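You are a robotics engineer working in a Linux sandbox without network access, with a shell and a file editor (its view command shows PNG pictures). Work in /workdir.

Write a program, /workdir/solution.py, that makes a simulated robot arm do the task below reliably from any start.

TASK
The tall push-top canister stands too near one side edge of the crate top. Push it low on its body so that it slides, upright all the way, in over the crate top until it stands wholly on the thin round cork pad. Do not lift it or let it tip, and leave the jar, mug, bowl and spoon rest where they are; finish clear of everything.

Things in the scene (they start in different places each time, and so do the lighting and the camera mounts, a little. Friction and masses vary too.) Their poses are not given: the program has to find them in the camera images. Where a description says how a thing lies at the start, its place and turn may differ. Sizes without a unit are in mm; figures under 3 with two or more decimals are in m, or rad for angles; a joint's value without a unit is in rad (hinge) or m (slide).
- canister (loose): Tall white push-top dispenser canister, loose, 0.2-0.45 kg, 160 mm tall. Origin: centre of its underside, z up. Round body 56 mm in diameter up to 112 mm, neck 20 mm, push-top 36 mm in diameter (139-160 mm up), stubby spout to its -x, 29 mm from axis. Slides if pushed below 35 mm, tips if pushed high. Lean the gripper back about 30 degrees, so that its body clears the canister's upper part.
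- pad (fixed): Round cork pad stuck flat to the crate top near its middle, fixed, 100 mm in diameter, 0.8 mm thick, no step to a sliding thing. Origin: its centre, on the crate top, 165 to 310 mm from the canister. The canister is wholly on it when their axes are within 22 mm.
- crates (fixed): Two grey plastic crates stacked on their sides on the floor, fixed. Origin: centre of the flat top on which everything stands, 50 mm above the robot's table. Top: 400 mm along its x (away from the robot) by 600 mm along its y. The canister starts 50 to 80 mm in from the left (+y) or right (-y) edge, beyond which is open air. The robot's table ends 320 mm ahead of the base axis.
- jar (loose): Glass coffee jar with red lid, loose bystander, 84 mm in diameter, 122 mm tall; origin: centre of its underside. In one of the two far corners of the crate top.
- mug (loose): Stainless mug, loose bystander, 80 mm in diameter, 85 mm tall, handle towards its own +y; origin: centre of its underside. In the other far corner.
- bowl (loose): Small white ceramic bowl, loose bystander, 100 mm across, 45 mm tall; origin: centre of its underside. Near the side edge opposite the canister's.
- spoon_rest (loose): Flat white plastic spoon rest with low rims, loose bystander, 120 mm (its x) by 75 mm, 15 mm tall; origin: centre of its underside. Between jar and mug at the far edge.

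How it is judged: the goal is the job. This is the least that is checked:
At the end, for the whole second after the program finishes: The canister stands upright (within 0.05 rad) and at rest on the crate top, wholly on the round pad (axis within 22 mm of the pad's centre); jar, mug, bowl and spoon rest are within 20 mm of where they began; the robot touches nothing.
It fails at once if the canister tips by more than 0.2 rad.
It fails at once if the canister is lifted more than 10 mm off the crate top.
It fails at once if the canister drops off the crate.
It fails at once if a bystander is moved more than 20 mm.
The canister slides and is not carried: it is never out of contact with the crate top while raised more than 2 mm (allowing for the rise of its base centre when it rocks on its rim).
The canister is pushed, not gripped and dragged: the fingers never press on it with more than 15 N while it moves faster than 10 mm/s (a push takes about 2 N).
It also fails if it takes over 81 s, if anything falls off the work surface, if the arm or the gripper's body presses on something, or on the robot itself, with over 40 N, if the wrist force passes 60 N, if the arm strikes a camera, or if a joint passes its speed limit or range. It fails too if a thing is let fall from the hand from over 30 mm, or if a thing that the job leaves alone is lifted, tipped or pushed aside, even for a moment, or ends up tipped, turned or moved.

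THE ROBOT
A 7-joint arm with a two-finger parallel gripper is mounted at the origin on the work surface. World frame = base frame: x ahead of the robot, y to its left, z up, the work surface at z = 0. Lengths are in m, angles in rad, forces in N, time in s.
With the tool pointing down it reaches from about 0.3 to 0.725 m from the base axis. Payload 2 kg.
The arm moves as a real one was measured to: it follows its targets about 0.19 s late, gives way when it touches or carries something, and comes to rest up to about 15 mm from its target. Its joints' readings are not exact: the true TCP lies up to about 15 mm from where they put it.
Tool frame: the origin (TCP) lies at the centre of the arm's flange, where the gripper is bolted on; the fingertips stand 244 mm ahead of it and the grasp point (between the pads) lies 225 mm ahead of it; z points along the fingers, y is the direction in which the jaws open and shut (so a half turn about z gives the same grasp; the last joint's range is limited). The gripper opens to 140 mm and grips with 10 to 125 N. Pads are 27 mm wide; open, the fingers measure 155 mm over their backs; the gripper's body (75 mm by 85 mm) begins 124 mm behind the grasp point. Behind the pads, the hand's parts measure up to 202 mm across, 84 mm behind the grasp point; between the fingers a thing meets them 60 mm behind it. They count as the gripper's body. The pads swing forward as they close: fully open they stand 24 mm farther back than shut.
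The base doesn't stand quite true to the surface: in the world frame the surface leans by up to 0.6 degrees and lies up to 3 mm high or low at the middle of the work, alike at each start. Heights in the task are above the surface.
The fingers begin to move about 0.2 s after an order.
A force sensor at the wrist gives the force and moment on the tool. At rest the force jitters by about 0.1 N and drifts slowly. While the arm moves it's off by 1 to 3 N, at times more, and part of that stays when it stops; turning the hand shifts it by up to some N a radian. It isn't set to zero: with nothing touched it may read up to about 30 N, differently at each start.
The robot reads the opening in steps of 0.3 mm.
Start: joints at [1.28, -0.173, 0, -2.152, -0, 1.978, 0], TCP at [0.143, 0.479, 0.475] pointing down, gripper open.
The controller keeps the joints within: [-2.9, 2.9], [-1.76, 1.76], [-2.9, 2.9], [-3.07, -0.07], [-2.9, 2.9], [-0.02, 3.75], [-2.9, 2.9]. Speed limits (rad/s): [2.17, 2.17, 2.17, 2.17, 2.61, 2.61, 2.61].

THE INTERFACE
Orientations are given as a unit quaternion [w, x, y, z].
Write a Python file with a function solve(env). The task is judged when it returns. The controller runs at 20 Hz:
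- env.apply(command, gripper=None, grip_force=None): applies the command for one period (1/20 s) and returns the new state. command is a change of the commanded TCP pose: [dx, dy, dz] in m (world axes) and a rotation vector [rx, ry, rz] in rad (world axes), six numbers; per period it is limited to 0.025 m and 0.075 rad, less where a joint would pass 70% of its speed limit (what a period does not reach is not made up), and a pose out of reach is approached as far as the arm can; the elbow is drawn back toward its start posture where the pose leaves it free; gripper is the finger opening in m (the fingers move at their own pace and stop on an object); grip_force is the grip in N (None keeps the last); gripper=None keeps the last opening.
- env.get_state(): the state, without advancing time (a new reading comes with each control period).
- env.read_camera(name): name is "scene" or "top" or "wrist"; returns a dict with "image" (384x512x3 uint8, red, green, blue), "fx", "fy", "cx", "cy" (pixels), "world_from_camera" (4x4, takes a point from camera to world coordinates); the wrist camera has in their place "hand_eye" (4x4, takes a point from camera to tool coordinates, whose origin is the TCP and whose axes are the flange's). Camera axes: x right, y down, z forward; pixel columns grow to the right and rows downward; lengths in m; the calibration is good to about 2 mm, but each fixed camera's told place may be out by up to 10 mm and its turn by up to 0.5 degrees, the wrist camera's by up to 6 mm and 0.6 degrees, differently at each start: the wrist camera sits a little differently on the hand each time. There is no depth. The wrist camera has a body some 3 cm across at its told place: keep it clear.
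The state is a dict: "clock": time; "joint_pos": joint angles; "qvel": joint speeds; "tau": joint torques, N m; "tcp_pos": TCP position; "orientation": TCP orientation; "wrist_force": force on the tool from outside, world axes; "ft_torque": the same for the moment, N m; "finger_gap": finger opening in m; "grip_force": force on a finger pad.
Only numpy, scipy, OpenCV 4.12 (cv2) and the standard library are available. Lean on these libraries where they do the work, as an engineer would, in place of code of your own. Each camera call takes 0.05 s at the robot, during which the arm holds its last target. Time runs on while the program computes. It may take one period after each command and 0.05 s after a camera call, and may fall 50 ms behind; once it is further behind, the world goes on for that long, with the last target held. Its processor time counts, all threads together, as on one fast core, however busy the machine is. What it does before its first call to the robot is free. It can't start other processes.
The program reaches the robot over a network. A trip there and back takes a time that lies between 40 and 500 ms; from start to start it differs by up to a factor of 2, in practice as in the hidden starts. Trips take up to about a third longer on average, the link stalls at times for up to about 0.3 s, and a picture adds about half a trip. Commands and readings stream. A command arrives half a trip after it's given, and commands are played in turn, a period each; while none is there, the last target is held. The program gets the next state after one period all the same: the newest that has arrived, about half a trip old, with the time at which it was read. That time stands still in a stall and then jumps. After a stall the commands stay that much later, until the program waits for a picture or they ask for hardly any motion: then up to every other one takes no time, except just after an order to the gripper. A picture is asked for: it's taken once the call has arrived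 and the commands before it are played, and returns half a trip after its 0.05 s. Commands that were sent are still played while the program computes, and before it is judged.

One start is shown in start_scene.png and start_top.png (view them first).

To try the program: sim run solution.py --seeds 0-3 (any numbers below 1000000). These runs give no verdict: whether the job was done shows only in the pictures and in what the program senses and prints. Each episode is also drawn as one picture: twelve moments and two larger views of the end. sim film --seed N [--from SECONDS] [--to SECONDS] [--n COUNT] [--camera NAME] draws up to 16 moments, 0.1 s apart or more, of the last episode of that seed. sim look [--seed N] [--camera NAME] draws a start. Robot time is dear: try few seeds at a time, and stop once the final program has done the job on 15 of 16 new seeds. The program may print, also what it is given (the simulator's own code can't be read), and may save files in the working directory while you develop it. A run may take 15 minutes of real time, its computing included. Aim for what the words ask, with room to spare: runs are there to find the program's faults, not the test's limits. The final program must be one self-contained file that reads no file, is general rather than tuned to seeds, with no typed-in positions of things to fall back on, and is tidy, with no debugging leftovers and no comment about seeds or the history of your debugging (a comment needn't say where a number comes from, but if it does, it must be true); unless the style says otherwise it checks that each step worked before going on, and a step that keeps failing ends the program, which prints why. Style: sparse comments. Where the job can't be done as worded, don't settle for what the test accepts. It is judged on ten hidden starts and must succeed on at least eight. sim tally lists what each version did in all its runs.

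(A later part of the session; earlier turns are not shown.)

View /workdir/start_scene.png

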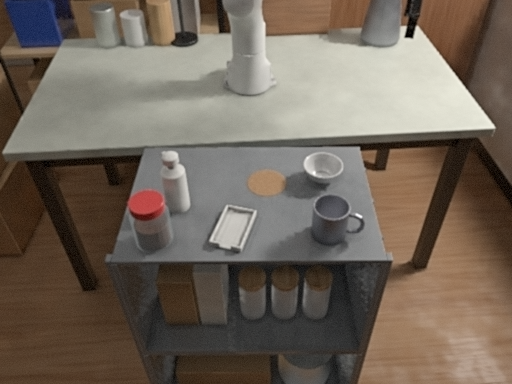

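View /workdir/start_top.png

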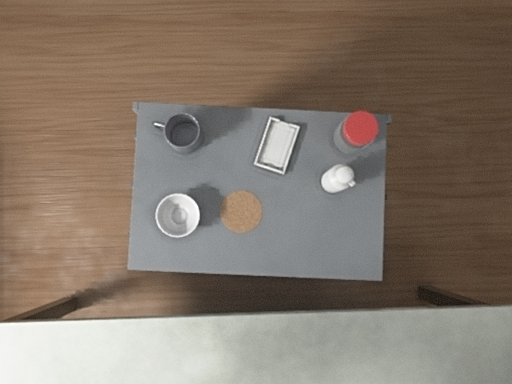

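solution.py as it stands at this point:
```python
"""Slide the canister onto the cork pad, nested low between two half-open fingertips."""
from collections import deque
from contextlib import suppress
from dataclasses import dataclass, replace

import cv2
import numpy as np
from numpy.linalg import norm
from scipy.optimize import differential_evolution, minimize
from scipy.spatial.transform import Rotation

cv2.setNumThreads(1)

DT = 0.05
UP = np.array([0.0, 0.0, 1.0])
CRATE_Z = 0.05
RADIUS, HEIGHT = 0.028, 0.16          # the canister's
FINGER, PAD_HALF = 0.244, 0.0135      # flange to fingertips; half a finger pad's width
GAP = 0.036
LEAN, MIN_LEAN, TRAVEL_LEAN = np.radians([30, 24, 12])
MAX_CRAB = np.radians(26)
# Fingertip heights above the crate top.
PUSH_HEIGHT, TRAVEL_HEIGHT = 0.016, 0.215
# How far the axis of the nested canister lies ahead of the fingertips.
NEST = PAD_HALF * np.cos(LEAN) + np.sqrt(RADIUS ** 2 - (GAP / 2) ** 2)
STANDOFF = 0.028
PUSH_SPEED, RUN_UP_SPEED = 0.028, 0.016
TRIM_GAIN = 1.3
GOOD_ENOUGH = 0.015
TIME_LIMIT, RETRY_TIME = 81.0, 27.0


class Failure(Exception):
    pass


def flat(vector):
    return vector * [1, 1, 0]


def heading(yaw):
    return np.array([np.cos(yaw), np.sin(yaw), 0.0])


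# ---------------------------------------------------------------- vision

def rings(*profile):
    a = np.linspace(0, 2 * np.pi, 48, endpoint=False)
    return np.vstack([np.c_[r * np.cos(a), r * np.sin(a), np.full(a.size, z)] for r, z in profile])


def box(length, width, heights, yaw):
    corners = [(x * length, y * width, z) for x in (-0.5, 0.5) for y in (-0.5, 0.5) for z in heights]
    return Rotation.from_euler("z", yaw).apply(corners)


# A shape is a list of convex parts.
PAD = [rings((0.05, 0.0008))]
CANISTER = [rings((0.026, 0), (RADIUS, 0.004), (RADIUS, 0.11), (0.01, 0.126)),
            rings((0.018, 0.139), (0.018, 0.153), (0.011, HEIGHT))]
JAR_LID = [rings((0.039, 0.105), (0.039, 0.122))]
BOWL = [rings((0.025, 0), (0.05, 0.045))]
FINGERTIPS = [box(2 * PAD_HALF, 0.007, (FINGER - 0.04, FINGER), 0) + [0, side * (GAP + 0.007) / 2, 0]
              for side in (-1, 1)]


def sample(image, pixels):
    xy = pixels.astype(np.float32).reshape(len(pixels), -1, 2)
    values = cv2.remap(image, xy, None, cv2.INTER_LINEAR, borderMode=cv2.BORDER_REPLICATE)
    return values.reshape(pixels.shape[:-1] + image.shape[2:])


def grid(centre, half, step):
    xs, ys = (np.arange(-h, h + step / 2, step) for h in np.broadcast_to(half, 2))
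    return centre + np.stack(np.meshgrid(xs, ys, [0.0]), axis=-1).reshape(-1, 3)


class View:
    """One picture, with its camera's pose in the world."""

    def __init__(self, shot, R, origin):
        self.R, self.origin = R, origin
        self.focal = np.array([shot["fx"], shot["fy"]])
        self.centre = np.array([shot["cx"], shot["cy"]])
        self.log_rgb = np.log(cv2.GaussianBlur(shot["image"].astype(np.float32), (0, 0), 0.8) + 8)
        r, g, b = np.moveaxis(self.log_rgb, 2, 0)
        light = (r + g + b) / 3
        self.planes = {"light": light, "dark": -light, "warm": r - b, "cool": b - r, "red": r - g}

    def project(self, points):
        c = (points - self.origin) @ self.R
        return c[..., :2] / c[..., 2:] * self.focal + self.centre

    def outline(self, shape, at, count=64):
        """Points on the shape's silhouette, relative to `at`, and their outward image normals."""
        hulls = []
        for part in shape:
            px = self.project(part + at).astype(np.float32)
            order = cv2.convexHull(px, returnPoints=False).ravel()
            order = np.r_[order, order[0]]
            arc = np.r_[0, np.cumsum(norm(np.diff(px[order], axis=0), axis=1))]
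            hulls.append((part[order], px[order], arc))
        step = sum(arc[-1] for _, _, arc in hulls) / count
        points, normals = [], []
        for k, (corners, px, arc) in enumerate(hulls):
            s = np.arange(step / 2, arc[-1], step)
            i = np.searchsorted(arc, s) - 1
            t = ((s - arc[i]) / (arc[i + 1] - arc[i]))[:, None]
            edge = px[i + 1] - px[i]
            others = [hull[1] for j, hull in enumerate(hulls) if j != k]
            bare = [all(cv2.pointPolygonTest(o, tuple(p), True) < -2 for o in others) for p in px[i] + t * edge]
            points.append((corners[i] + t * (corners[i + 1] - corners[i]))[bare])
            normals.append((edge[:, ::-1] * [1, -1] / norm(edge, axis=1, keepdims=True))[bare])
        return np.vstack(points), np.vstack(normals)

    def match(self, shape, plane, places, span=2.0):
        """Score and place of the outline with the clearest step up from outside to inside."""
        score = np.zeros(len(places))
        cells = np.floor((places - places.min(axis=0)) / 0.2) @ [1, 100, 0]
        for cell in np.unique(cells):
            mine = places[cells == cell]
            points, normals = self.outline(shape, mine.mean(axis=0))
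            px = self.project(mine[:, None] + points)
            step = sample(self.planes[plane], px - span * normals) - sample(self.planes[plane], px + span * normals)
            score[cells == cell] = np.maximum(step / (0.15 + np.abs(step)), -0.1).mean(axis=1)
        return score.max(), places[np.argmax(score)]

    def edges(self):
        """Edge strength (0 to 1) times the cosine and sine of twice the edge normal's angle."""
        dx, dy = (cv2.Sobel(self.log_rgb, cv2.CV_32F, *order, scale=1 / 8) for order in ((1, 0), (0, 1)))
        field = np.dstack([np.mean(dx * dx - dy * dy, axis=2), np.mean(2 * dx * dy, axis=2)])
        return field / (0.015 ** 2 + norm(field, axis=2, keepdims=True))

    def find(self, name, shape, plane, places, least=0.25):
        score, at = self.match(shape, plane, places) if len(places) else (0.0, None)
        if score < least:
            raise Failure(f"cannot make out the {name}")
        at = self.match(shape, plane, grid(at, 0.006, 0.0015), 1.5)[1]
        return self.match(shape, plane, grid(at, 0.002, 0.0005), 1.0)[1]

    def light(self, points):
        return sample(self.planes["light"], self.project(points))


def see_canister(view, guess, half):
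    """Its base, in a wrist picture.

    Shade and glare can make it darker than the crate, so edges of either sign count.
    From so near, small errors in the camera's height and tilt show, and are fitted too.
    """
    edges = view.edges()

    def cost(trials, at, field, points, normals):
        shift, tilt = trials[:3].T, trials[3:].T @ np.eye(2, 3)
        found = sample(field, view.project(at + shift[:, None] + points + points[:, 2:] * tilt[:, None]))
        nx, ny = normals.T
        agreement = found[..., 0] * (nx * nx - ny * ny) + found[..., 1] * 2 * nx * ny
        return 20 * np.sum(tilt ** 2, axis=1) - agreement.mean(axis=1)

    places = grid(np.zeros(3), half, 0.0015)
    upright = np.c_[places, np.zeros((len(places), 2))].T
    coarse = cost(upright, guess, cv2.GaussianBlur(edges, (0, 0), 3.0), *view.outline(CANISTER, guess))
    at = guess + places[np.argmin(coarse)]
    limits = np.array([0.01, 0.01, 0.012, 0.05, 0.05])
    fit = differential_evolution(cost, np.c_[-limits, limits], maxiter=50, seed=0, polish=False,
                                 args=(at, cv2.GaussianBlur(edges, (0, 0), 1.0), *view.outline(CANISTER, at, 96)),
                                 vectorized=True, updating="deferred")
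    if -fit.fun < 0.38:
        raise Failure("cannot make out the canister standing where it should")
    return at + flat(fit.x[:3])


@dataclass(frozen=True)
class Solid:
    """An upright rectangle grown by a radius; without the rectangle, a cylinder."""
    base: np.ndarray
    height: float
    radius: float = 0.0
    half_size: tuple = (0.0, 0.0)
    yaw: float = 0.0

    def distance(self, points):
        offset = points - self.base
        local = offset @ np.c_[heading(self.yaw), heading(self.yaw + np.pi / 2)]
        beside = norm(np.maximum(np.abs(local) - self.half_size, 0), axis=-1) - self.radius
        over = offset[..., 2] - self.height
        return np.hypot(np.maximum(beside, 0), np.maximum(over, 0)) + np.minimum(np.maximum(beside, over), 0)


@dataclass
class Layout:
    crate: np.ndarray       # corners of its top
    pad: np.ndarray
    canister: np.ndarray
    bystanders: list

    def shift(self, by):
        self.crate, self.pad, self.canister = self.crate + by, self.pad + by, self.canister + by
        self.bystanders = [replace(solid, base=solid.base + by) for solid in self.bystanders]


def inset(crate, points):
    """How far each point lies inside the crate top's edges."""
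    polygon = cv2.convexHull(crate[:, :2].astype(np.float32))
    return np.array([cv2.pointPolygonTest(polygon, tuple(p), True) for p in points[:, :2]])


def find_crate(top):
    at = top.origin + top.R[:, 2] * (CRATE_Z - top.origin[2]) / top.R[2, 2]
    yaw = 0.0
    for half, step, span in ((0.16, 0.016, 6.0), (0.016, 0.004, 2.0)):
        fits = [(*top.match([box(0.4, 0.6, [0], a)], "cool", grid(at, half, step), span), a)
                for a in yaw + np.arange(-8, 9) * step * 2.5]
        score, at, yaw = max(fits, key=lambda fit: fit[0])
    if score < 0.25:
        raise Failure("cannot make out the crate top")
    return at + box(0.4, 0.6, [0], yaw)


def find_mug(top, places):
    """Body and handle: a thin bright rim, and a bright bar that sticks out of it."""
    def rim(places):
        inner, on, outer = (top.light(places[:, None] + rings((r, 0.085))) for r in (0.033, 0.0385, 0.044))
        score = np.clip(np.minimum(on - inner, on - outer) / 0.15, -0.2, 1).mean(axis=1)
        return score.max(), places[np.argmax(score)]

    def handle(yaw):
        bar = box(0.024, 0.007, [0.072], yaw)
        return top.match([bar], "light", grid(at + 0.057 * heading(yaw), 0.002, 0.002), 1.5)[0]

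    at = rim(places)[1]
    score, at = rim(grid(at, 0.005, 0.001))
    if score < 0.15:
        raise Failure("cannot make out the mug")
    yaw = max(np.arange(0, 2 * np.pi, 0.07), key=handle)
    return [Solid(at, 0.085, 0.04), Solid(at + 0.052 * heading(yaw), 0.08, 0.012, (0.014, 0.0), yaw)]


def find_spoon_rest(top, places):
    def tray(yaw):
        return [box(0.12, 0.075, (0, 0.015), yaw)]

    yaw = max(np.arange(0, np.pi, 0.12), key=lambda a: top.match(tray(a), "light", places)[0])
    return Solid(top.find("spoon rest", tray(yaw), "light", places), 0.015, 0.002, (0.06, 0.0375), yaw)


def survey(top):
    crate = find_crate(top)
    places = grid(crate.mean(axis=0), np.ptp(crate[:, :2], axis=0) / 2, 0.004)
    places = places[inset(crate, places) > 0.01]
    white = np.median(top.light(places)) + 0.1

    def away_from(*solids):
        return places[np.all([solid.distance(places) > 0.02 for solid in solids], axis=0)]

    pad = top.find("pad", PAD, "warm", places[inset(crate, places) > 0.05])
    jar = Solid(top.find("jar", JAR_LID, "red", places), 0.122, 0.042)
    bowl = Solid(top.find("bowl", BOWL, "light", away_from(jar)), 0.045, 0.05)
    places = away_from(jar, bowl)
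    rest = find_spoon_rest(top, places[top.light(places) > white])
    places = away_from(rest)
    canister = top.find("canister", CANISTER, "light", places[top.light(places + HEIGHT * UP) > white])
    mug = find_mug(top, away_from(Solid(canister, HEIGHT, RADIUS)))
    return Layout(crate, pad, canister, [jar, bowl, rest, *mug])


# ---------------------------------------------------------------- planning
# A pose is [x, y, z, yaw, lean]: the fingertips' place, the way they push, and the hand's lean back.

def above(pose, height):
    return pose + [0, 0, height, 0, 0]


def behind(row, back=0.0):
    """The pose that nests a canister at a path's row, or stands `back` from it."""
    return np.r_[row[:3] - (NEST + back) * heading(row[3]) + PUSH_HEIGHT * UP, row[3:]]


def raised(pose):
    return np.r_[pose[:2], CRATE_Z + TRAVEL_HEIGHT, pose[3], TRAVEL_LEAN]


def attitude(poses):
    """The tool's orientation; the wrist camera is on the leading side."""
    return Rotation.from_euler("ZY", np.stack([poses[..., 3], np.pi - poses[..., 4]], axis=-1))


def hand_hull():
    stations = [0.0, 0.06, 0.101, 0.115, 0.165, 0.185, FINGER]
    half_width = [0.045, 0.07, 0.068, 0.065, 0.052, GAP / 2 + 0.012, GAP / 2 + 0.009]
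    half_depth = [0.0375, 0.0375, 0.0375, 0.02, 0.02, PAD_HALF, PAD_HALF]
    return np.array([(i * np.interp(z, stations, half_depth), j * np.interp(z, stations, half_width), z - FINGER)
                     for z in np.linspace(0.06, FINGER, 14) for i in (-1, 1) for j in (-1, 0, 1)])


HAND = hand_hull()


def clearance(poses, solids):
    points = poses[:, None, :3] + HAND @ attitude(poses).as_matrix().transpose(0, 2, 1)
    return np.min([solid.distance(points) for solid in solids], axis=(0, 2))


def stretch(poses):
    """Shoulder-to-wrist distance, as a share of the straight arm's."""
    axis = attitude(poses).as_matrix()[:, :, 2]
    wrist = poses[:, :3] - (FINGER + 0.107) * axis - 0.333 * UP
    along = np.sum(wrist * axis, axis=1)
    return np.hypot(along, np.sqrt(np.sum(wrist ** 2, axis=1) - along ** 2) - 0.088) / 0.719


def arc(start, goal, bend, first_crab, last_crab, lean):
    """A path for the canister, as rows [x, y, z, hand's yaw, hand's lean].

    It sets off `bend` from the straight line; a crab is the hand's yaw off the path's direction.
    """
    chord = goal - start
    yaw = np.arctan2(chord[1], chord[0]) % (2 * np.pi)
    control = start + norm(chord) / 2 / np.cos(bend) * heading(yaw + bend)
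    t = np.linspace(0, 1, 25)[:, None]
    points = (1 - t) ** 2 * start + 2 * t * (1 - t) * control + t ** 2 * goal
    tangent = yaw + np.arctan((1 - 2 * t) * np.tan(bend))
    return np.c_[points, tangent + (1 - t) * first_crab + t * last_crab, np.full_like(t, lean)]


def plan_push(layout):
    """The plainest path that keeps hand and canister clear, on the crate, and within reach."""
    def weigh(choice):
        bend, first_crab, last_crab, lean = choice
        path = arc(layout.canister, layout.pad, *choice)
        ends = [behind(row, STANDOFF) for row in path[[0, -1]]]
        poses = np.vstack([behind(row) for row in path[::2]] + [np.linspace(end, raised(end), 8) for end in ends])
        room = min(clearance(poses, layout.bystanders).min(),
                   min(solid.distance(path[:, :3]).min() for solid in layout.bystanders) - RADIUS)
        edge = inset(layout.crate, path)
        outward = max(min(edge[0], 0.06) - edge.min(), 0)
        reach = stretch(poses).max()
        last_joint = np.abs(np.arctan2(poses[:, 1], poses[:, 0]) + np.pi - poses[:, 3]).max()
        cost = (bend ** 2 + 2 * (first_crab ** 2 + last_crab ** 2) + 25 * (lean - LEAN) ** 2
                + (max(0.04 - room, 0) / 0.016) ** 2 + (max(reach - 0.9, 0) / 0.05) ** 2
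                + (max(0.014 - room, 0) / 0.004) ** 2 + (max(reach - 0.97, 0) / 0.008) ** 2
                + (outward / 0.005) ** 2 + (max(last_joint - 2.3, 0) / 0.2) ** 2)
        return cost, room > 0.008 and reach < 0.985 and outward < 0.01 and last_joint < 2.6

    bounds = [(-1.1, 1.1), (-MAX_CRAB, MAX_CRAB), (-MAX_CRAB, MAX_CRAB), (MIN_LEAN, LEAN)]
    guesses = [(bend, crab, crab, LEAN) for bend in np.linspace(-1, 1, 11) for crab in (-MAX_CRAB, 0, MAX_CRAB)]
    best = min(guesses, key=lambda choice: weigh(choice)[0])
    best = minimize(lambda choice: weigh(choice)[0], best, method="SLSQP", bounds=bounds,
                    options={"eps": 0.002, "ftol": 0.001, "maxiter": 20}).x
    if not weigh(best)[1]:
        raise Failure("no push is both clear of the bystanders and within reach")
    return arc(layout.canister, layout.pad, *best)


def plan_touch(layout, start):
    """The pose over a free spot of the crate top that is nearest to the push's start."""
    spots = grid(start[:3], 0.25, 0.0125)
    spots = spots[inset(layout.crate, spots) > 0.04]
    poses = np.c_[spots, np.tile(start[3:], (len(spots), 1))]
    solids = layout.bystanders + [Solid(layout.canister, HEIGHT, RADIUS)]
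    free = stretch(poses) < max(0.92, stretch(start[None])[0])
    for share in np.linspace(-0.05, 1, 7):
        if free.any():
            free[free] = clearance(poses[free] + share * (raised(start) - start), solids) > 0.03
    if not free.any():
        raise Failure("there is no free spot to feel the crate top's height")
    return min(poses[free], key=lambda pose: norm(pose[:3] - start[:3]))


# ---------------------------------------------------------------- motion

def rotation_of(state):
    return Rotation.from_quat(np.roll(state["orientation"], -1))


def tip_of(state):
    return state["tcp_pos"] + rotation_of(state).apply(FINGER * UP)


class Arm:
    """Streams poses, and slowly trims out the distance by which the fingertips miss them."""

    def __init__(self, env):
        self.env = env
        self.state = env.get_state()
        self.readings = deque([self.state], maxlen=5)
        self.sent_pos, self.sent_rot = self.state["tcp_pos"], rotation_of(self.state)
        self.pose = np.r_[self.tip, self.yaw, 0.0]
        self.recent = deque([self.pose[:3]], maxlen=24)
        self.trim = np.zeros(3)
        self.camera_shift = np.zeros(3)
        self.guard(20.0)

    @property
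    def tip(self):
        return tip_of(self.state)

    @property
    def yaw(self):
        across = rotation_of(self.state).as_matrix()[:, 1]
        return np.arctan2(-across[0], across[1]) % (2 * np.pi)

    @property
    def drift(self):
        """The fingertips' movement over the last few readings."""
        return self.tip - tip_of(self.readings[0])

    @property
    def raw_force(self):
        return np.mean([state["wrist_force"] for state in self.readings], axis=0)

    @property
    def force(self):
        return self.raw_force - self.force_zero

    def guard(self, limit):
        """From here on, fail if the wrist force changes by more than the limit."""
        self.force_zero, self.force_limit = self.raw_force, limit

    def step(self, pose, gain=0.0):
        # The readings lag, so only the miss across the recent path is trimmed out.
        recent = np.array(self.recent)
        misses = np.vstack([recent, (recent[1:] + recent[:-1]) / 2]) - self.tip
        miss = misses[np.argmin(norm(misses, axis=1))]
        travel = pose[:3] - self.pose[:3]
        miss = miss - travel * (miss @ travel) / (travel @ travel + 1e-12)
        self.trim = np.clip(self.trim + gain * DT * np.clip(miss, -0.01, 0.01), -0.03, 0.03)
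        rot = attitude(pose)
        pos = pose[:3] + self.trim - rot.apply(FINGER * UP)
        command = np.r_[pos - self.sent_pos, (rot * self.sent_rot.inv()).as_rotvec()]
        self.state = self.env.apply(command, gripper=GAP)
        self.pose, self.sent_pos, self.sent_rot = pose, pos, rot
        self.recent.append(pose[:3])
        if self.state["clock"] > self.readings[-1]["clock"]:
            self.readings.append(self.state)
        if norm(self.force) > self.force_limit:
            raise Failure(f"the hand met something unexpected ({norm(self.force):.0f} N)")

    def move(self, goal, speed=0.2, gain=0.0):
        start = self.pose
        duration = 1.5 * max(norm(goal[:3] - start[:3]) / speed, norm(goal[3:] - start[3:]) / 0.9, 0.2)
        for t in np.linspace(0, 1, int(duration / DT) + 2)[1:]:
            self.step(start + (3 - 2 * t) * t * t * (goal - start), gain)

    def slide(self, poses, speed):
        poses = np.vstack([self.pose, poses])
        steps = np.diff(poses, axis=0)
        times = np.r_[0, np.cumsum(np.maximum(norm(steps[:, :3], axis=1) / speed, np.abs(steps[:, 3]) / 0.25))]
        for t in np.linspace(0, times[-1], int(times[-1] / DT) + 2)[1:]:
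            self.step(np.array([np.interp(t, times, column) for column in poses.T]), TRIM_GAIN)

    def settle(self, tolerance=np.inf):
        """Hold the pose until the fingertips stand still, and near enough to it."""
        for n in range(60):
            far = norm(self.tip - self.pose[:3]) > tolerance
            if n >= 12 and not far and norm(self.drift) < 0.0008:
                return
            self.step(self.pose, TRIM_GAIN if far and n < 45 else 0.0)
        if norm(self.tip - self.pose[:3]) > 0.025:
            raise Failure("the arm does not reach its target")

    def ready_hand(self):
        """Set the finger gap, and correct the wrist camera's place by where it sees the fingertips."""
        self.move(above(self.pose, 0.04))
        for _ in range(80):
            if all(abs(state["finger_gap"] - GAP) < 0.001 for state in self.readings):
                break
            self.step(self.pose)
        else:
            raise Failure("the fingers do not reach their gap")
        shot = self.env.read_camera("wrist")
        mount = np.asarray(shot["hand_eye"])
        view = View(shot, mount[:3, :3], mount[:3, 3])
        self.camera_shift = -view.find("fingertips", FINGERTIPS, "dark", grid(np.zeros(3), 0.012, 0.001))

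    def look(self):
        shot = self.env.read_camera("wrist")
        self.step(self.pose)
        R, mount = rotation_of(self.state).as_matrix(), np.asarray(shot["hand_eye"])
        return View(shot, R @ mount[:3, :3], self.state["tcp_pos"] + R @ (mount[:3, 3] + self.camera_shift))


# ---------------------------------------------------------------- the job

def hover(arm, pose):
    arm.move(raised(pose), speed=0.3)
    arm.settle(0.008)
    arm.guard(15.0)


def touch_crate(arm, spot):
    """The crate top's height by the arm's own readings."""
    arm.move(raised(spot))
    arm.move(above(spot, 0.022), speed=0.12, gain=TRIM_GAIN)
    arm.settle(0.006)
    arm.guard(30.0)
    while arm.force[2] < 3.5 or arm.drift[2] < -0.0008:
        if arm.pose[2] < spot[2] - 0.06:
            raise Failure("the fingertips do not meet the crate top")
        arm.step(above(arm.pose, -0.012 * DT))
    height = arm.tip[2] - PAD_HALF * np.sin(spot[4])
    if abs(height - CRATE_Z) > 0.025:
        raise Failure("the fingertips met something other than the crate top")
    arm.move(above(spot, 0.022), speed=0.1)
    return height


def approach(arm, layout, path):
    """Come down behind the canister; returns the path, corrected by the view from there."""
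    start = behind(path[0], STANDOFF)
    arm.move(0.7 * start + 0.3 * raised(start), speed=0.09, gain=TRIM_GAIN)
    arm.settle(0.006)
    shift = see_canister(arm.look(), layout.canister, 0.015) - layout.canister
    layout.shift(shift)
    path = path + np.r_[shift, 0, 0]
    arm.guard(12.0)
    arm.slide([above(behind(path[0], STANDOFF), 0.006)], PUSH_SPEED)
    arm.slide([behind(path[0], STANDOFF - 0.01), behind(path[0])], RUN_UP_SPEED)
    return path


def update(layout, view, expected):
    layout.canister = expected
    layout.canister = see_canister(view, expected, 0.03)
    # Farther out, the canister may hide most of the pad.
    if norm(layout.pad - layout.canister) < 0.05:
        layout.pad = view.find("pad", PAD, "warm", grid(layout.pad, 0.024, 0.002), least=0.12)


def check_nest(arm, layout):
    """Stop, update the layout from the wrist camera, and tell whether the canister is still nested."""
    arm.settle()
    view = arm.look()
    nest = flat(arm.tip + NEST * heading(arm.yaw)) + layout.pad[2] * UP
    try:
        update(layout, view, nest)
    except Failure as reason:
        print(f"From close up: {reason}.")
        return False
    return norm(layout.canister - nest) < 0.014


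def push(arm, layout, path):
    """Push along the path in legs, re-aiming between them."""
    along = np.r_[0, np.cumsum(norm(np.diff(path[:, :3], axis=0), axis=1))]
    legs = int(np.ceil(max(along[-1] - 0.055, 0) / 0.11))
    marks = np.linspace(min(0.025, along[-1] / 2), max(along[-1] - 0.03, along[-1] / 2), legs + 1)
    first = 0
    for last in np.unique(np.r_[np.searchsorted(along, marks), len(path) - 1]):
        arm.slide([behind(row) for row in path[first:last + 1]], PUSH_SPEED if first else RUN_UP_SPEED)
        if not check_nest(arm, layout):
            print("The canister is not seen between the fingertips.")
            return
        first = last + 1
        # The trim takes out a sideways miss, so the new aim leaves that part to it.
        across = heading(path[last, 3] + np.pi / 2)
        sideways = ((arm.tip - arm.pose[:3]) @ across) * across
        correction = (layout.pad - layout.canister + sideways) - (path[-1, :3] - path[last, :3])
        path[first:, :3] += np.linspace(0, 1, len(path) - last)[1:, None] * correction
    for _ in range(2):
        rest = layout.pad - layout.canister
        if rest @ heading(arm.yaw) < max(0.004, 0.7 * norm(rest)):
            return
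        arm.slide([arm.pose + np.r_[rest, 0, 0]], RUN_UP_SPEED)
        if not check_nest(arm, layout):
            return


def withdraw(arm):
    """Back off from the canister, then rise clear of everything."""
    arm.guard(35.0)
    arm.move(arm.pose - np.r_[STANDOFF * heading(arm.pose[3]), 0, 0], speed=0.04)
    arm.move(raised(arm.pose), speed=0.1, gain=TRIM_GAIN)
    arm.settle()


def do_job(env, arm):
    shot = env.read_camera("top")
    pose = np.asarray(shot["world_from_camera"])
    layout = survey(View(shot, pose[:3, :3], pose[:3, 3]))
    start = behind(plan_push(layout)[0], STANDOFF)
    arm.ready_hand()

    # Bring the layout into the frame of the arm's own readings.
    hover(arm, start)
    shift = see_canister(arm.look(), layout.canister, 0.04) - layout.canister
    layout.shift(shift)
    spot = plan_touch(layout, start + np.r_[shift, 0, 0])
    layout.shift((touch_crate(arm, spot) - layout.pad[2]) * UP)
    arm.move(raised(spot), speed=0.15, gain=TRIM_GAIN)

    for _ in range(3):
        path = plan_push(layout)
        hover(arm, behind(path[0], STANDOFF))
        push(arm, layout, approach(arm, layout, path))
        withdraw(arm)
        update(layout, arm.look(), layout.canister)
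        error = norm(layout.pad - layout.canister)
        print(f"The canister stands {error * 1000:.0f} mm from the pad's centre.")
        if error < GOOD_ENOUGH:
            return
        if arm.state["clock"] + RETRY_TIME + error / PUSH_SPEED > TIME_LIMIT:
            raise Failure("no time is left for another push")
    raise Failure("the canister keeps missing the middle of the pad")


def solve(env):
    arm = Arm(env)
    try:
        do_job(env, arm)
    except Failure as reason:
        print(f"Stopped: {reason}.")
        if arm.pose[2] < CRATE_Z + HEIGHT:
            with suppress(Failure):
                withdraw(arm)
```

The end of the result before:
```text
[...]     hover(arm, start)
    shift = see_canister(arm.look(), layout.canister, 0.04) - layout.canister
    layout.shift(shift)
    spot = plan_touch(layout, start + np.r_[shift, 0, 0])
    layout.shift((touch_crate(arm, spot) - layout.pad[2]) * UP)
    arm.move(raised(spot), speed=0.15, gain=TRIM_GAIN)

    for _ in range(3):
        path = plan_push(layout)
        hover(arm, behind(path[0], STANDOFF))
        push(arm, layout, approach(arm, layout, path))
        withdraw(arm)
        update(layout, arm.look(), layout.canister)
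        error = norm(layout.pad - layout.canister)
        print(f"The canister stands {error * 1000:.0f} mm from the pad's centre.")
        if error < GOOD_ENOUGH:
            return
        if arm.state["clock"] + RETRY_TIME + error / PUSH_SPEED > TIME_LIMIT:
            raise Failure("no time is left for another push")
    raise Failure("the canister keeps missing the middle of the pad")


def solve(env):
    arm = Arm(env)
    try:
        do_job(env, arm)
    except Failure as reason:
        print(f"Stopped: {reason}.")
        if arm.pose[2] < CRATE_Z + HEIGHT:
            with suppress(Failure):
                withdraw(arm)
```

```bash
cd /workdir; python3 - <<'E'
import re
s=open('src.py').read()
s=s.replace("FINGER, PAD_HALF = 0.244, 0.0135      # flange","FINGER, TIP_HALF = 0.244, 0.0135      # flange").replace("half a finger pad's width","half a fingertip's width").replace("PAD_HALF","TIP_HALF")
s=re.sub(r"\barc\(","curve(",s)
s=s.replace('def hand_hull():\n','def hand_hull():\n    """Points on the half-open hand\'s outside, in tool axes from the fingertips."""\n')
s=s.replace("def update(layout, view, expected):\n","def update(layout, view, expected):\n    # Should the search fail, the expected place is the best guess left.\n")
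open('src.py','w').write(s)
E
grep -v '#DBG' src.py > solution.py; sim run solution.py --seeds 1000-1007
cat > ends.py <<'E'
import sys,glob,cv2,numpy as np,os
o=[]
for s in range(int(sys.argv[1]),int(sys.argv[2])+1):
    im=cv2.imread(max(glob.glob(f'pics/film_*_{s}.png'),key=os.path.getmtime))
    t=np.hstack([im[675:,130:470],im[700:1106,700:1120].repeat(1,0)[:0] if 0 else cv2.resize(im[760:1080,720:1100],(540,im.shape[0]-675))]); cv2.putText(t,str(s),(5,25),0,.8,(0,255,255),2); o.append(cv2.resize(t,None,fx=.8,fy=.8,interpolation=cv2.INTER_AREA))
while len(o)%3:o.append(o[0]*0)
cv2.imwrite('m.png',np.vstack([np.hstack(o[i:i+3]) for i in range(0,len(o),3)]))
E
python3 ends.py 1000 1007
```

View /workdir/m.png

```text
seed 1000: ran (45.61 s, 0.49 s of it while the program computed)
  peaks (forces smoothed over 0.04 s; joint_speed as a share of its limit): {'wrist_N': 6.46, 'joint_speed': 0.33}
  printed:
    The canister stands 2 mm from the pad's centre.
seed 1001: ran (49.83 s, 0.49 s of it while the program computed)
  peaks (forces smoothed over 0.04 s; joint_speed as a share of its limit): {'wrist_N': 5.82, 'joint_speed': 0.45}
  printed:
    The canister stands 1 mm from the pad's centre.
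seed 1002: ran (49.83 s, 0.49 s of it while the program computed)
  peaks (forces smoothed over 0.04 s; joint_speed as a share of its limit): {'wrist_N': 5.83, 'joint_speed': 0.32}
  printed:
    The canister stands 2 mm from the pad's centre.
seed 1003: ran (44.93 s, 0.58 s of it while the program computed)
  peaks (forces smoothed over 0.04 s; joint_speed as a share of its limit): {'wrist_N': 6.23, 'joint_speed': 0.22}
  printed:
    The canister stands 2 mm from the pad's centre.
seed 1004: ran (42.42 s, 0.45 s of it while the program computed)
  peaks (forces smoothed over 0.04 s; joint_speed as a share of its limit): {'wrist_N': 5.58, 'joint_speed': 0.32}
  printed:
    The canister stands 2 mm from the pad's centre.
seed 1005: ran (41.07 s, 0.53 s of it while the program computed)
  peaks (forces smoothed over 0.04 s; joint_speed as a share of its limit): {'wrist_N': 5.62, 'joint_speed': 0.43}
  printed:
    The canister stands 3 mm from the pad's centre.
seed 1006: ran (48.59 s, 0.49 s of it while the program computed)
  peaks (forces smoothed over 0.04 s; joint_speed as a share of its limit): {'wrist_N': 7.21, 'joint_speed': 0.39}
  printed:
    The canister stands 3 mm from the pad's centre.
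seed 1007: ran (37.33 s, 0.42 s of it while the program computed)
  peaks (forces smoothed over 0.04 s; joint_speed as a share of its limit): {'wrist_N': 6.66, 'joint_speed': 0.36}
  printed:
    The canister stands 3 mm from the pad's centre.
seed 1000 drawn, picture: /workdir/pics/film_32_1000.png
seed 1001 drawn, picture: /workdir/pics/film_32_1001.png
seed 1002 drawn, picture: /workdir/pics/film_32_1002.png
seed 1003 drawn, picture: /workdir/pics/film_32_1003.png
seed 1004 drawn, picture: /workdir/pics/film_32_1004.png
seed 1005 drawn, picture: /workdir/pics/film_32_1005.png
seed 1006 drawn, picture: /workdir/pics/film_32_1006.png
seed 1007 drawn, picture: /workdir/pics/film_32_1007.png
8 run
```

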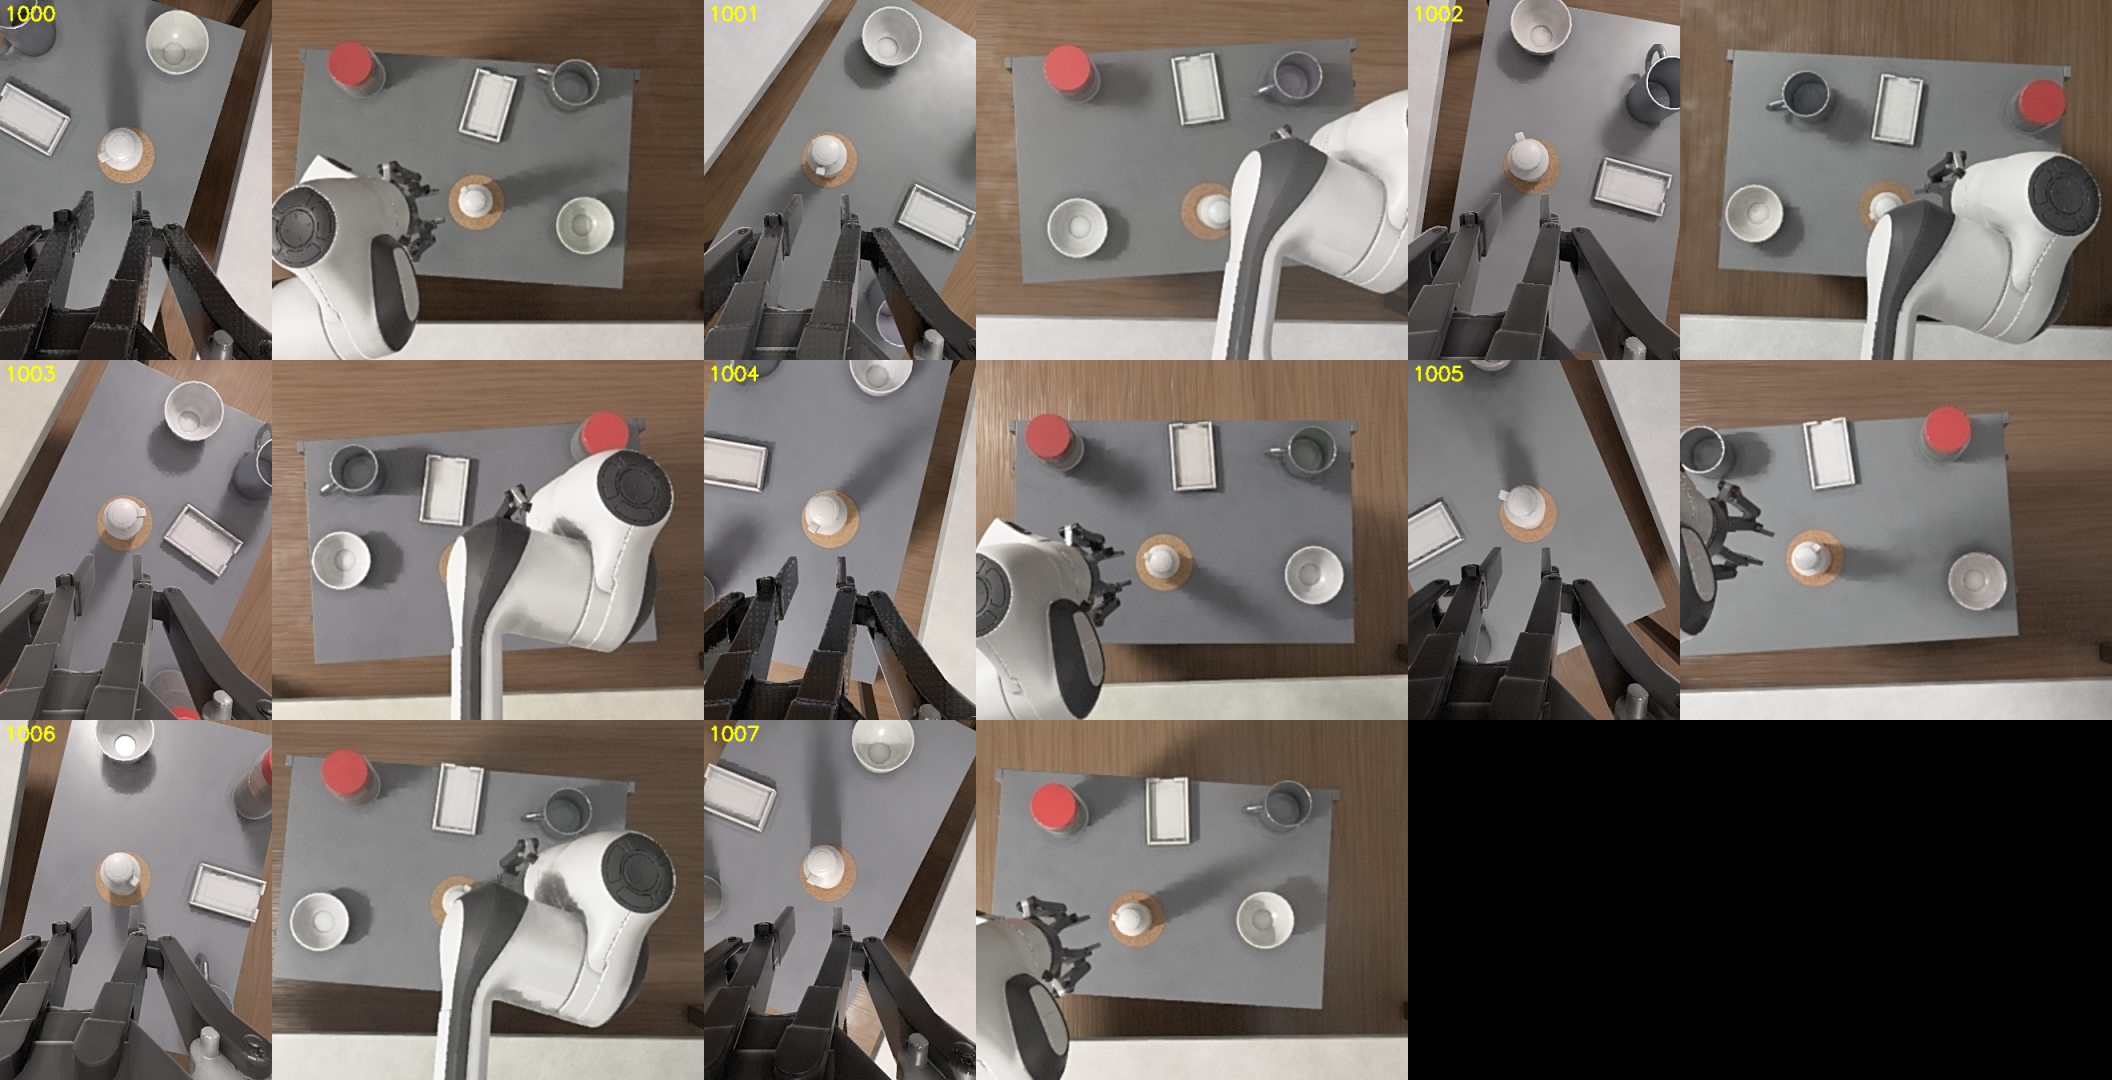

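```bash
cd /workdir; sim run solution.py --seeds 1008-1015 | grep -v drawn; python3 ends.py 1008 1015; sim tally | tail -3; sim film --seed 1000 --from 22 --to 40 --n 16 --camera wrist | tee /tmp/f; cp $(awk '{print $2}' /tmp/f) f.png
```

View /workdir/m.png

View /workdir/f.png

```text
seed 1008: ran (53.13 s, 0.62 s of it while the program computed)
  peaks (forces smoothed over 0.04 s; joint_speed as a share of its limit): {'wrist_N': 5.77, 'joint_speed': 0.24}
  printed:
    The canister stands 2 mm from the pad's centre.
seed 1009: ran (49.66 s, 0.47 s of it while the program computed)
  peaks (forces smoothed over 0.04 s; joint_speed as a share of its limit): {'wrist_N': 6.15, 'joint_speed': 0.25}
  printed:
    The canister stands 1 mm from the pad's centre.
seed 1010: ran (42.63 s, 0.44 s of it while the program computed)
  peaks (forces smoothed over 0.04 s; joint_speed as a share of its limit): {'wrist_N': 5.24, 'joint_speed': 0.4}
  printed:
    The canister stands 1 mm from the pad's centre.
seed 1011: ran (48.68 s, 0.59 s of it while the program computed)
  peaks (forces smoothed over 0.04 s; joint_speed as a share of its limit): {'wrist_N': 6.68, 'joint_speed': 0.32}
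  printed:
    The canister stands 2 mm from the pad's centre.
seed 1012: ran (45.04 s, 0.57 s of it while the program computed)
  peaks (forces smoothed over 0.04 s; joint_speed as a share of its limit): {'wrist_N': 5.62, 'joint_speed': 0.47}
  printed:
    The canister stands 1 mm from the pad's centre.
seed 1013: ran (41.09 s, 0.45 s of it while the program computed)
  peaks (forces smoothed over 0.04 s; joint_speed as a share of its limit): {'wrist_N': 5.79, 'joint_speed': 0.33}
  printed:
    The canister stands 3 mm from the pad's centre.
seed 1014: ran (41.54 s, 0.48 s of it while the program computed)
  peaks (forces smoothed over 0.04 s; joint_speed as a share of its limit): {'wrist_N': 6.39, 'joint_speed': 0.21}
  printed:
    The canister stands 1 mm from the pad's centre.
seed 1015: ran (44.48 s, 0.51 s of it while the program computed)
  peaks (forces smoothed over 0.04 s; joint_speed as a share of its limit): {'wrist_N': 5.91, 'joint_speed': 0.2}
  printed:
    The canister stands 8 mm from the pad's centre.
8 run
version 6, dev.py: 4 runs, on seeds 6,14,25,36; peak wrist force 7 N, highest fall 0 mm, largest shift of a thing to be left alone 0 mm
version 7, dev.py: 4 runs, on seeds 75,94,106,120; peak wrist force 7 N, highest fall 0 mm, largest shift of a thing to be left alone 0 mm
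version 8, solution.py as it stands: 16 runs, on seeds 1000-1015; peak wrist force 7 N, highest fall 0 mm, largest shift of a thing to be left alone 0 mm
picture: /workdir/pics/part_1_1000.png
```

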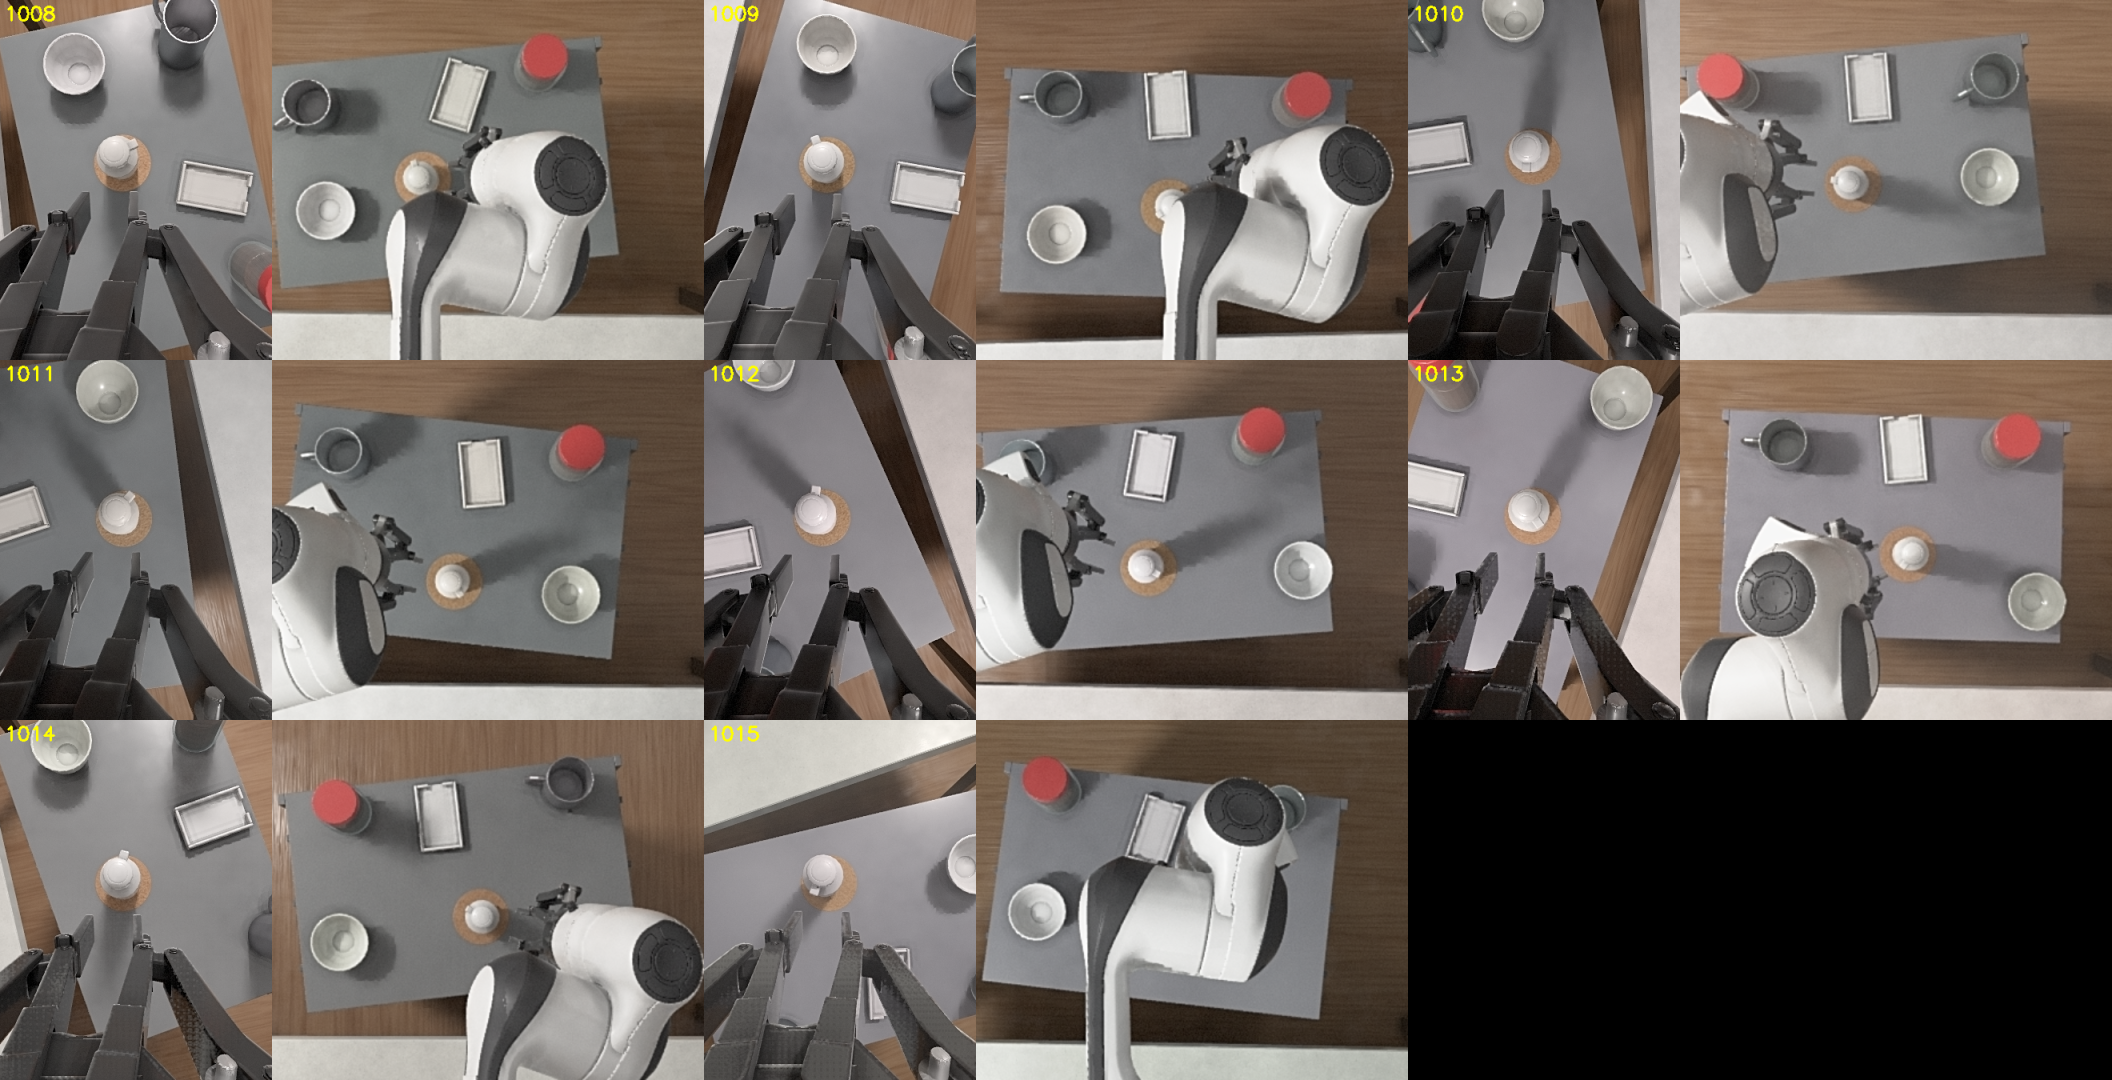

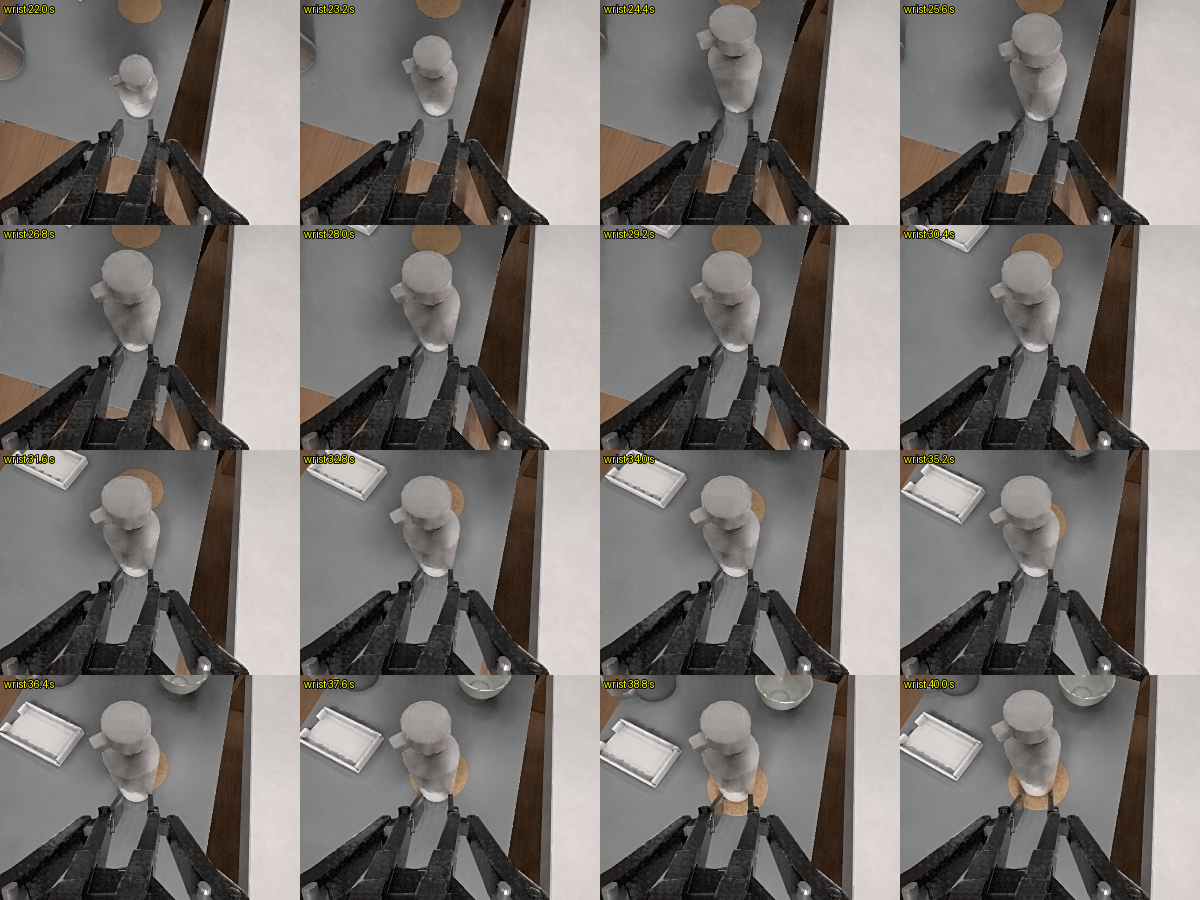

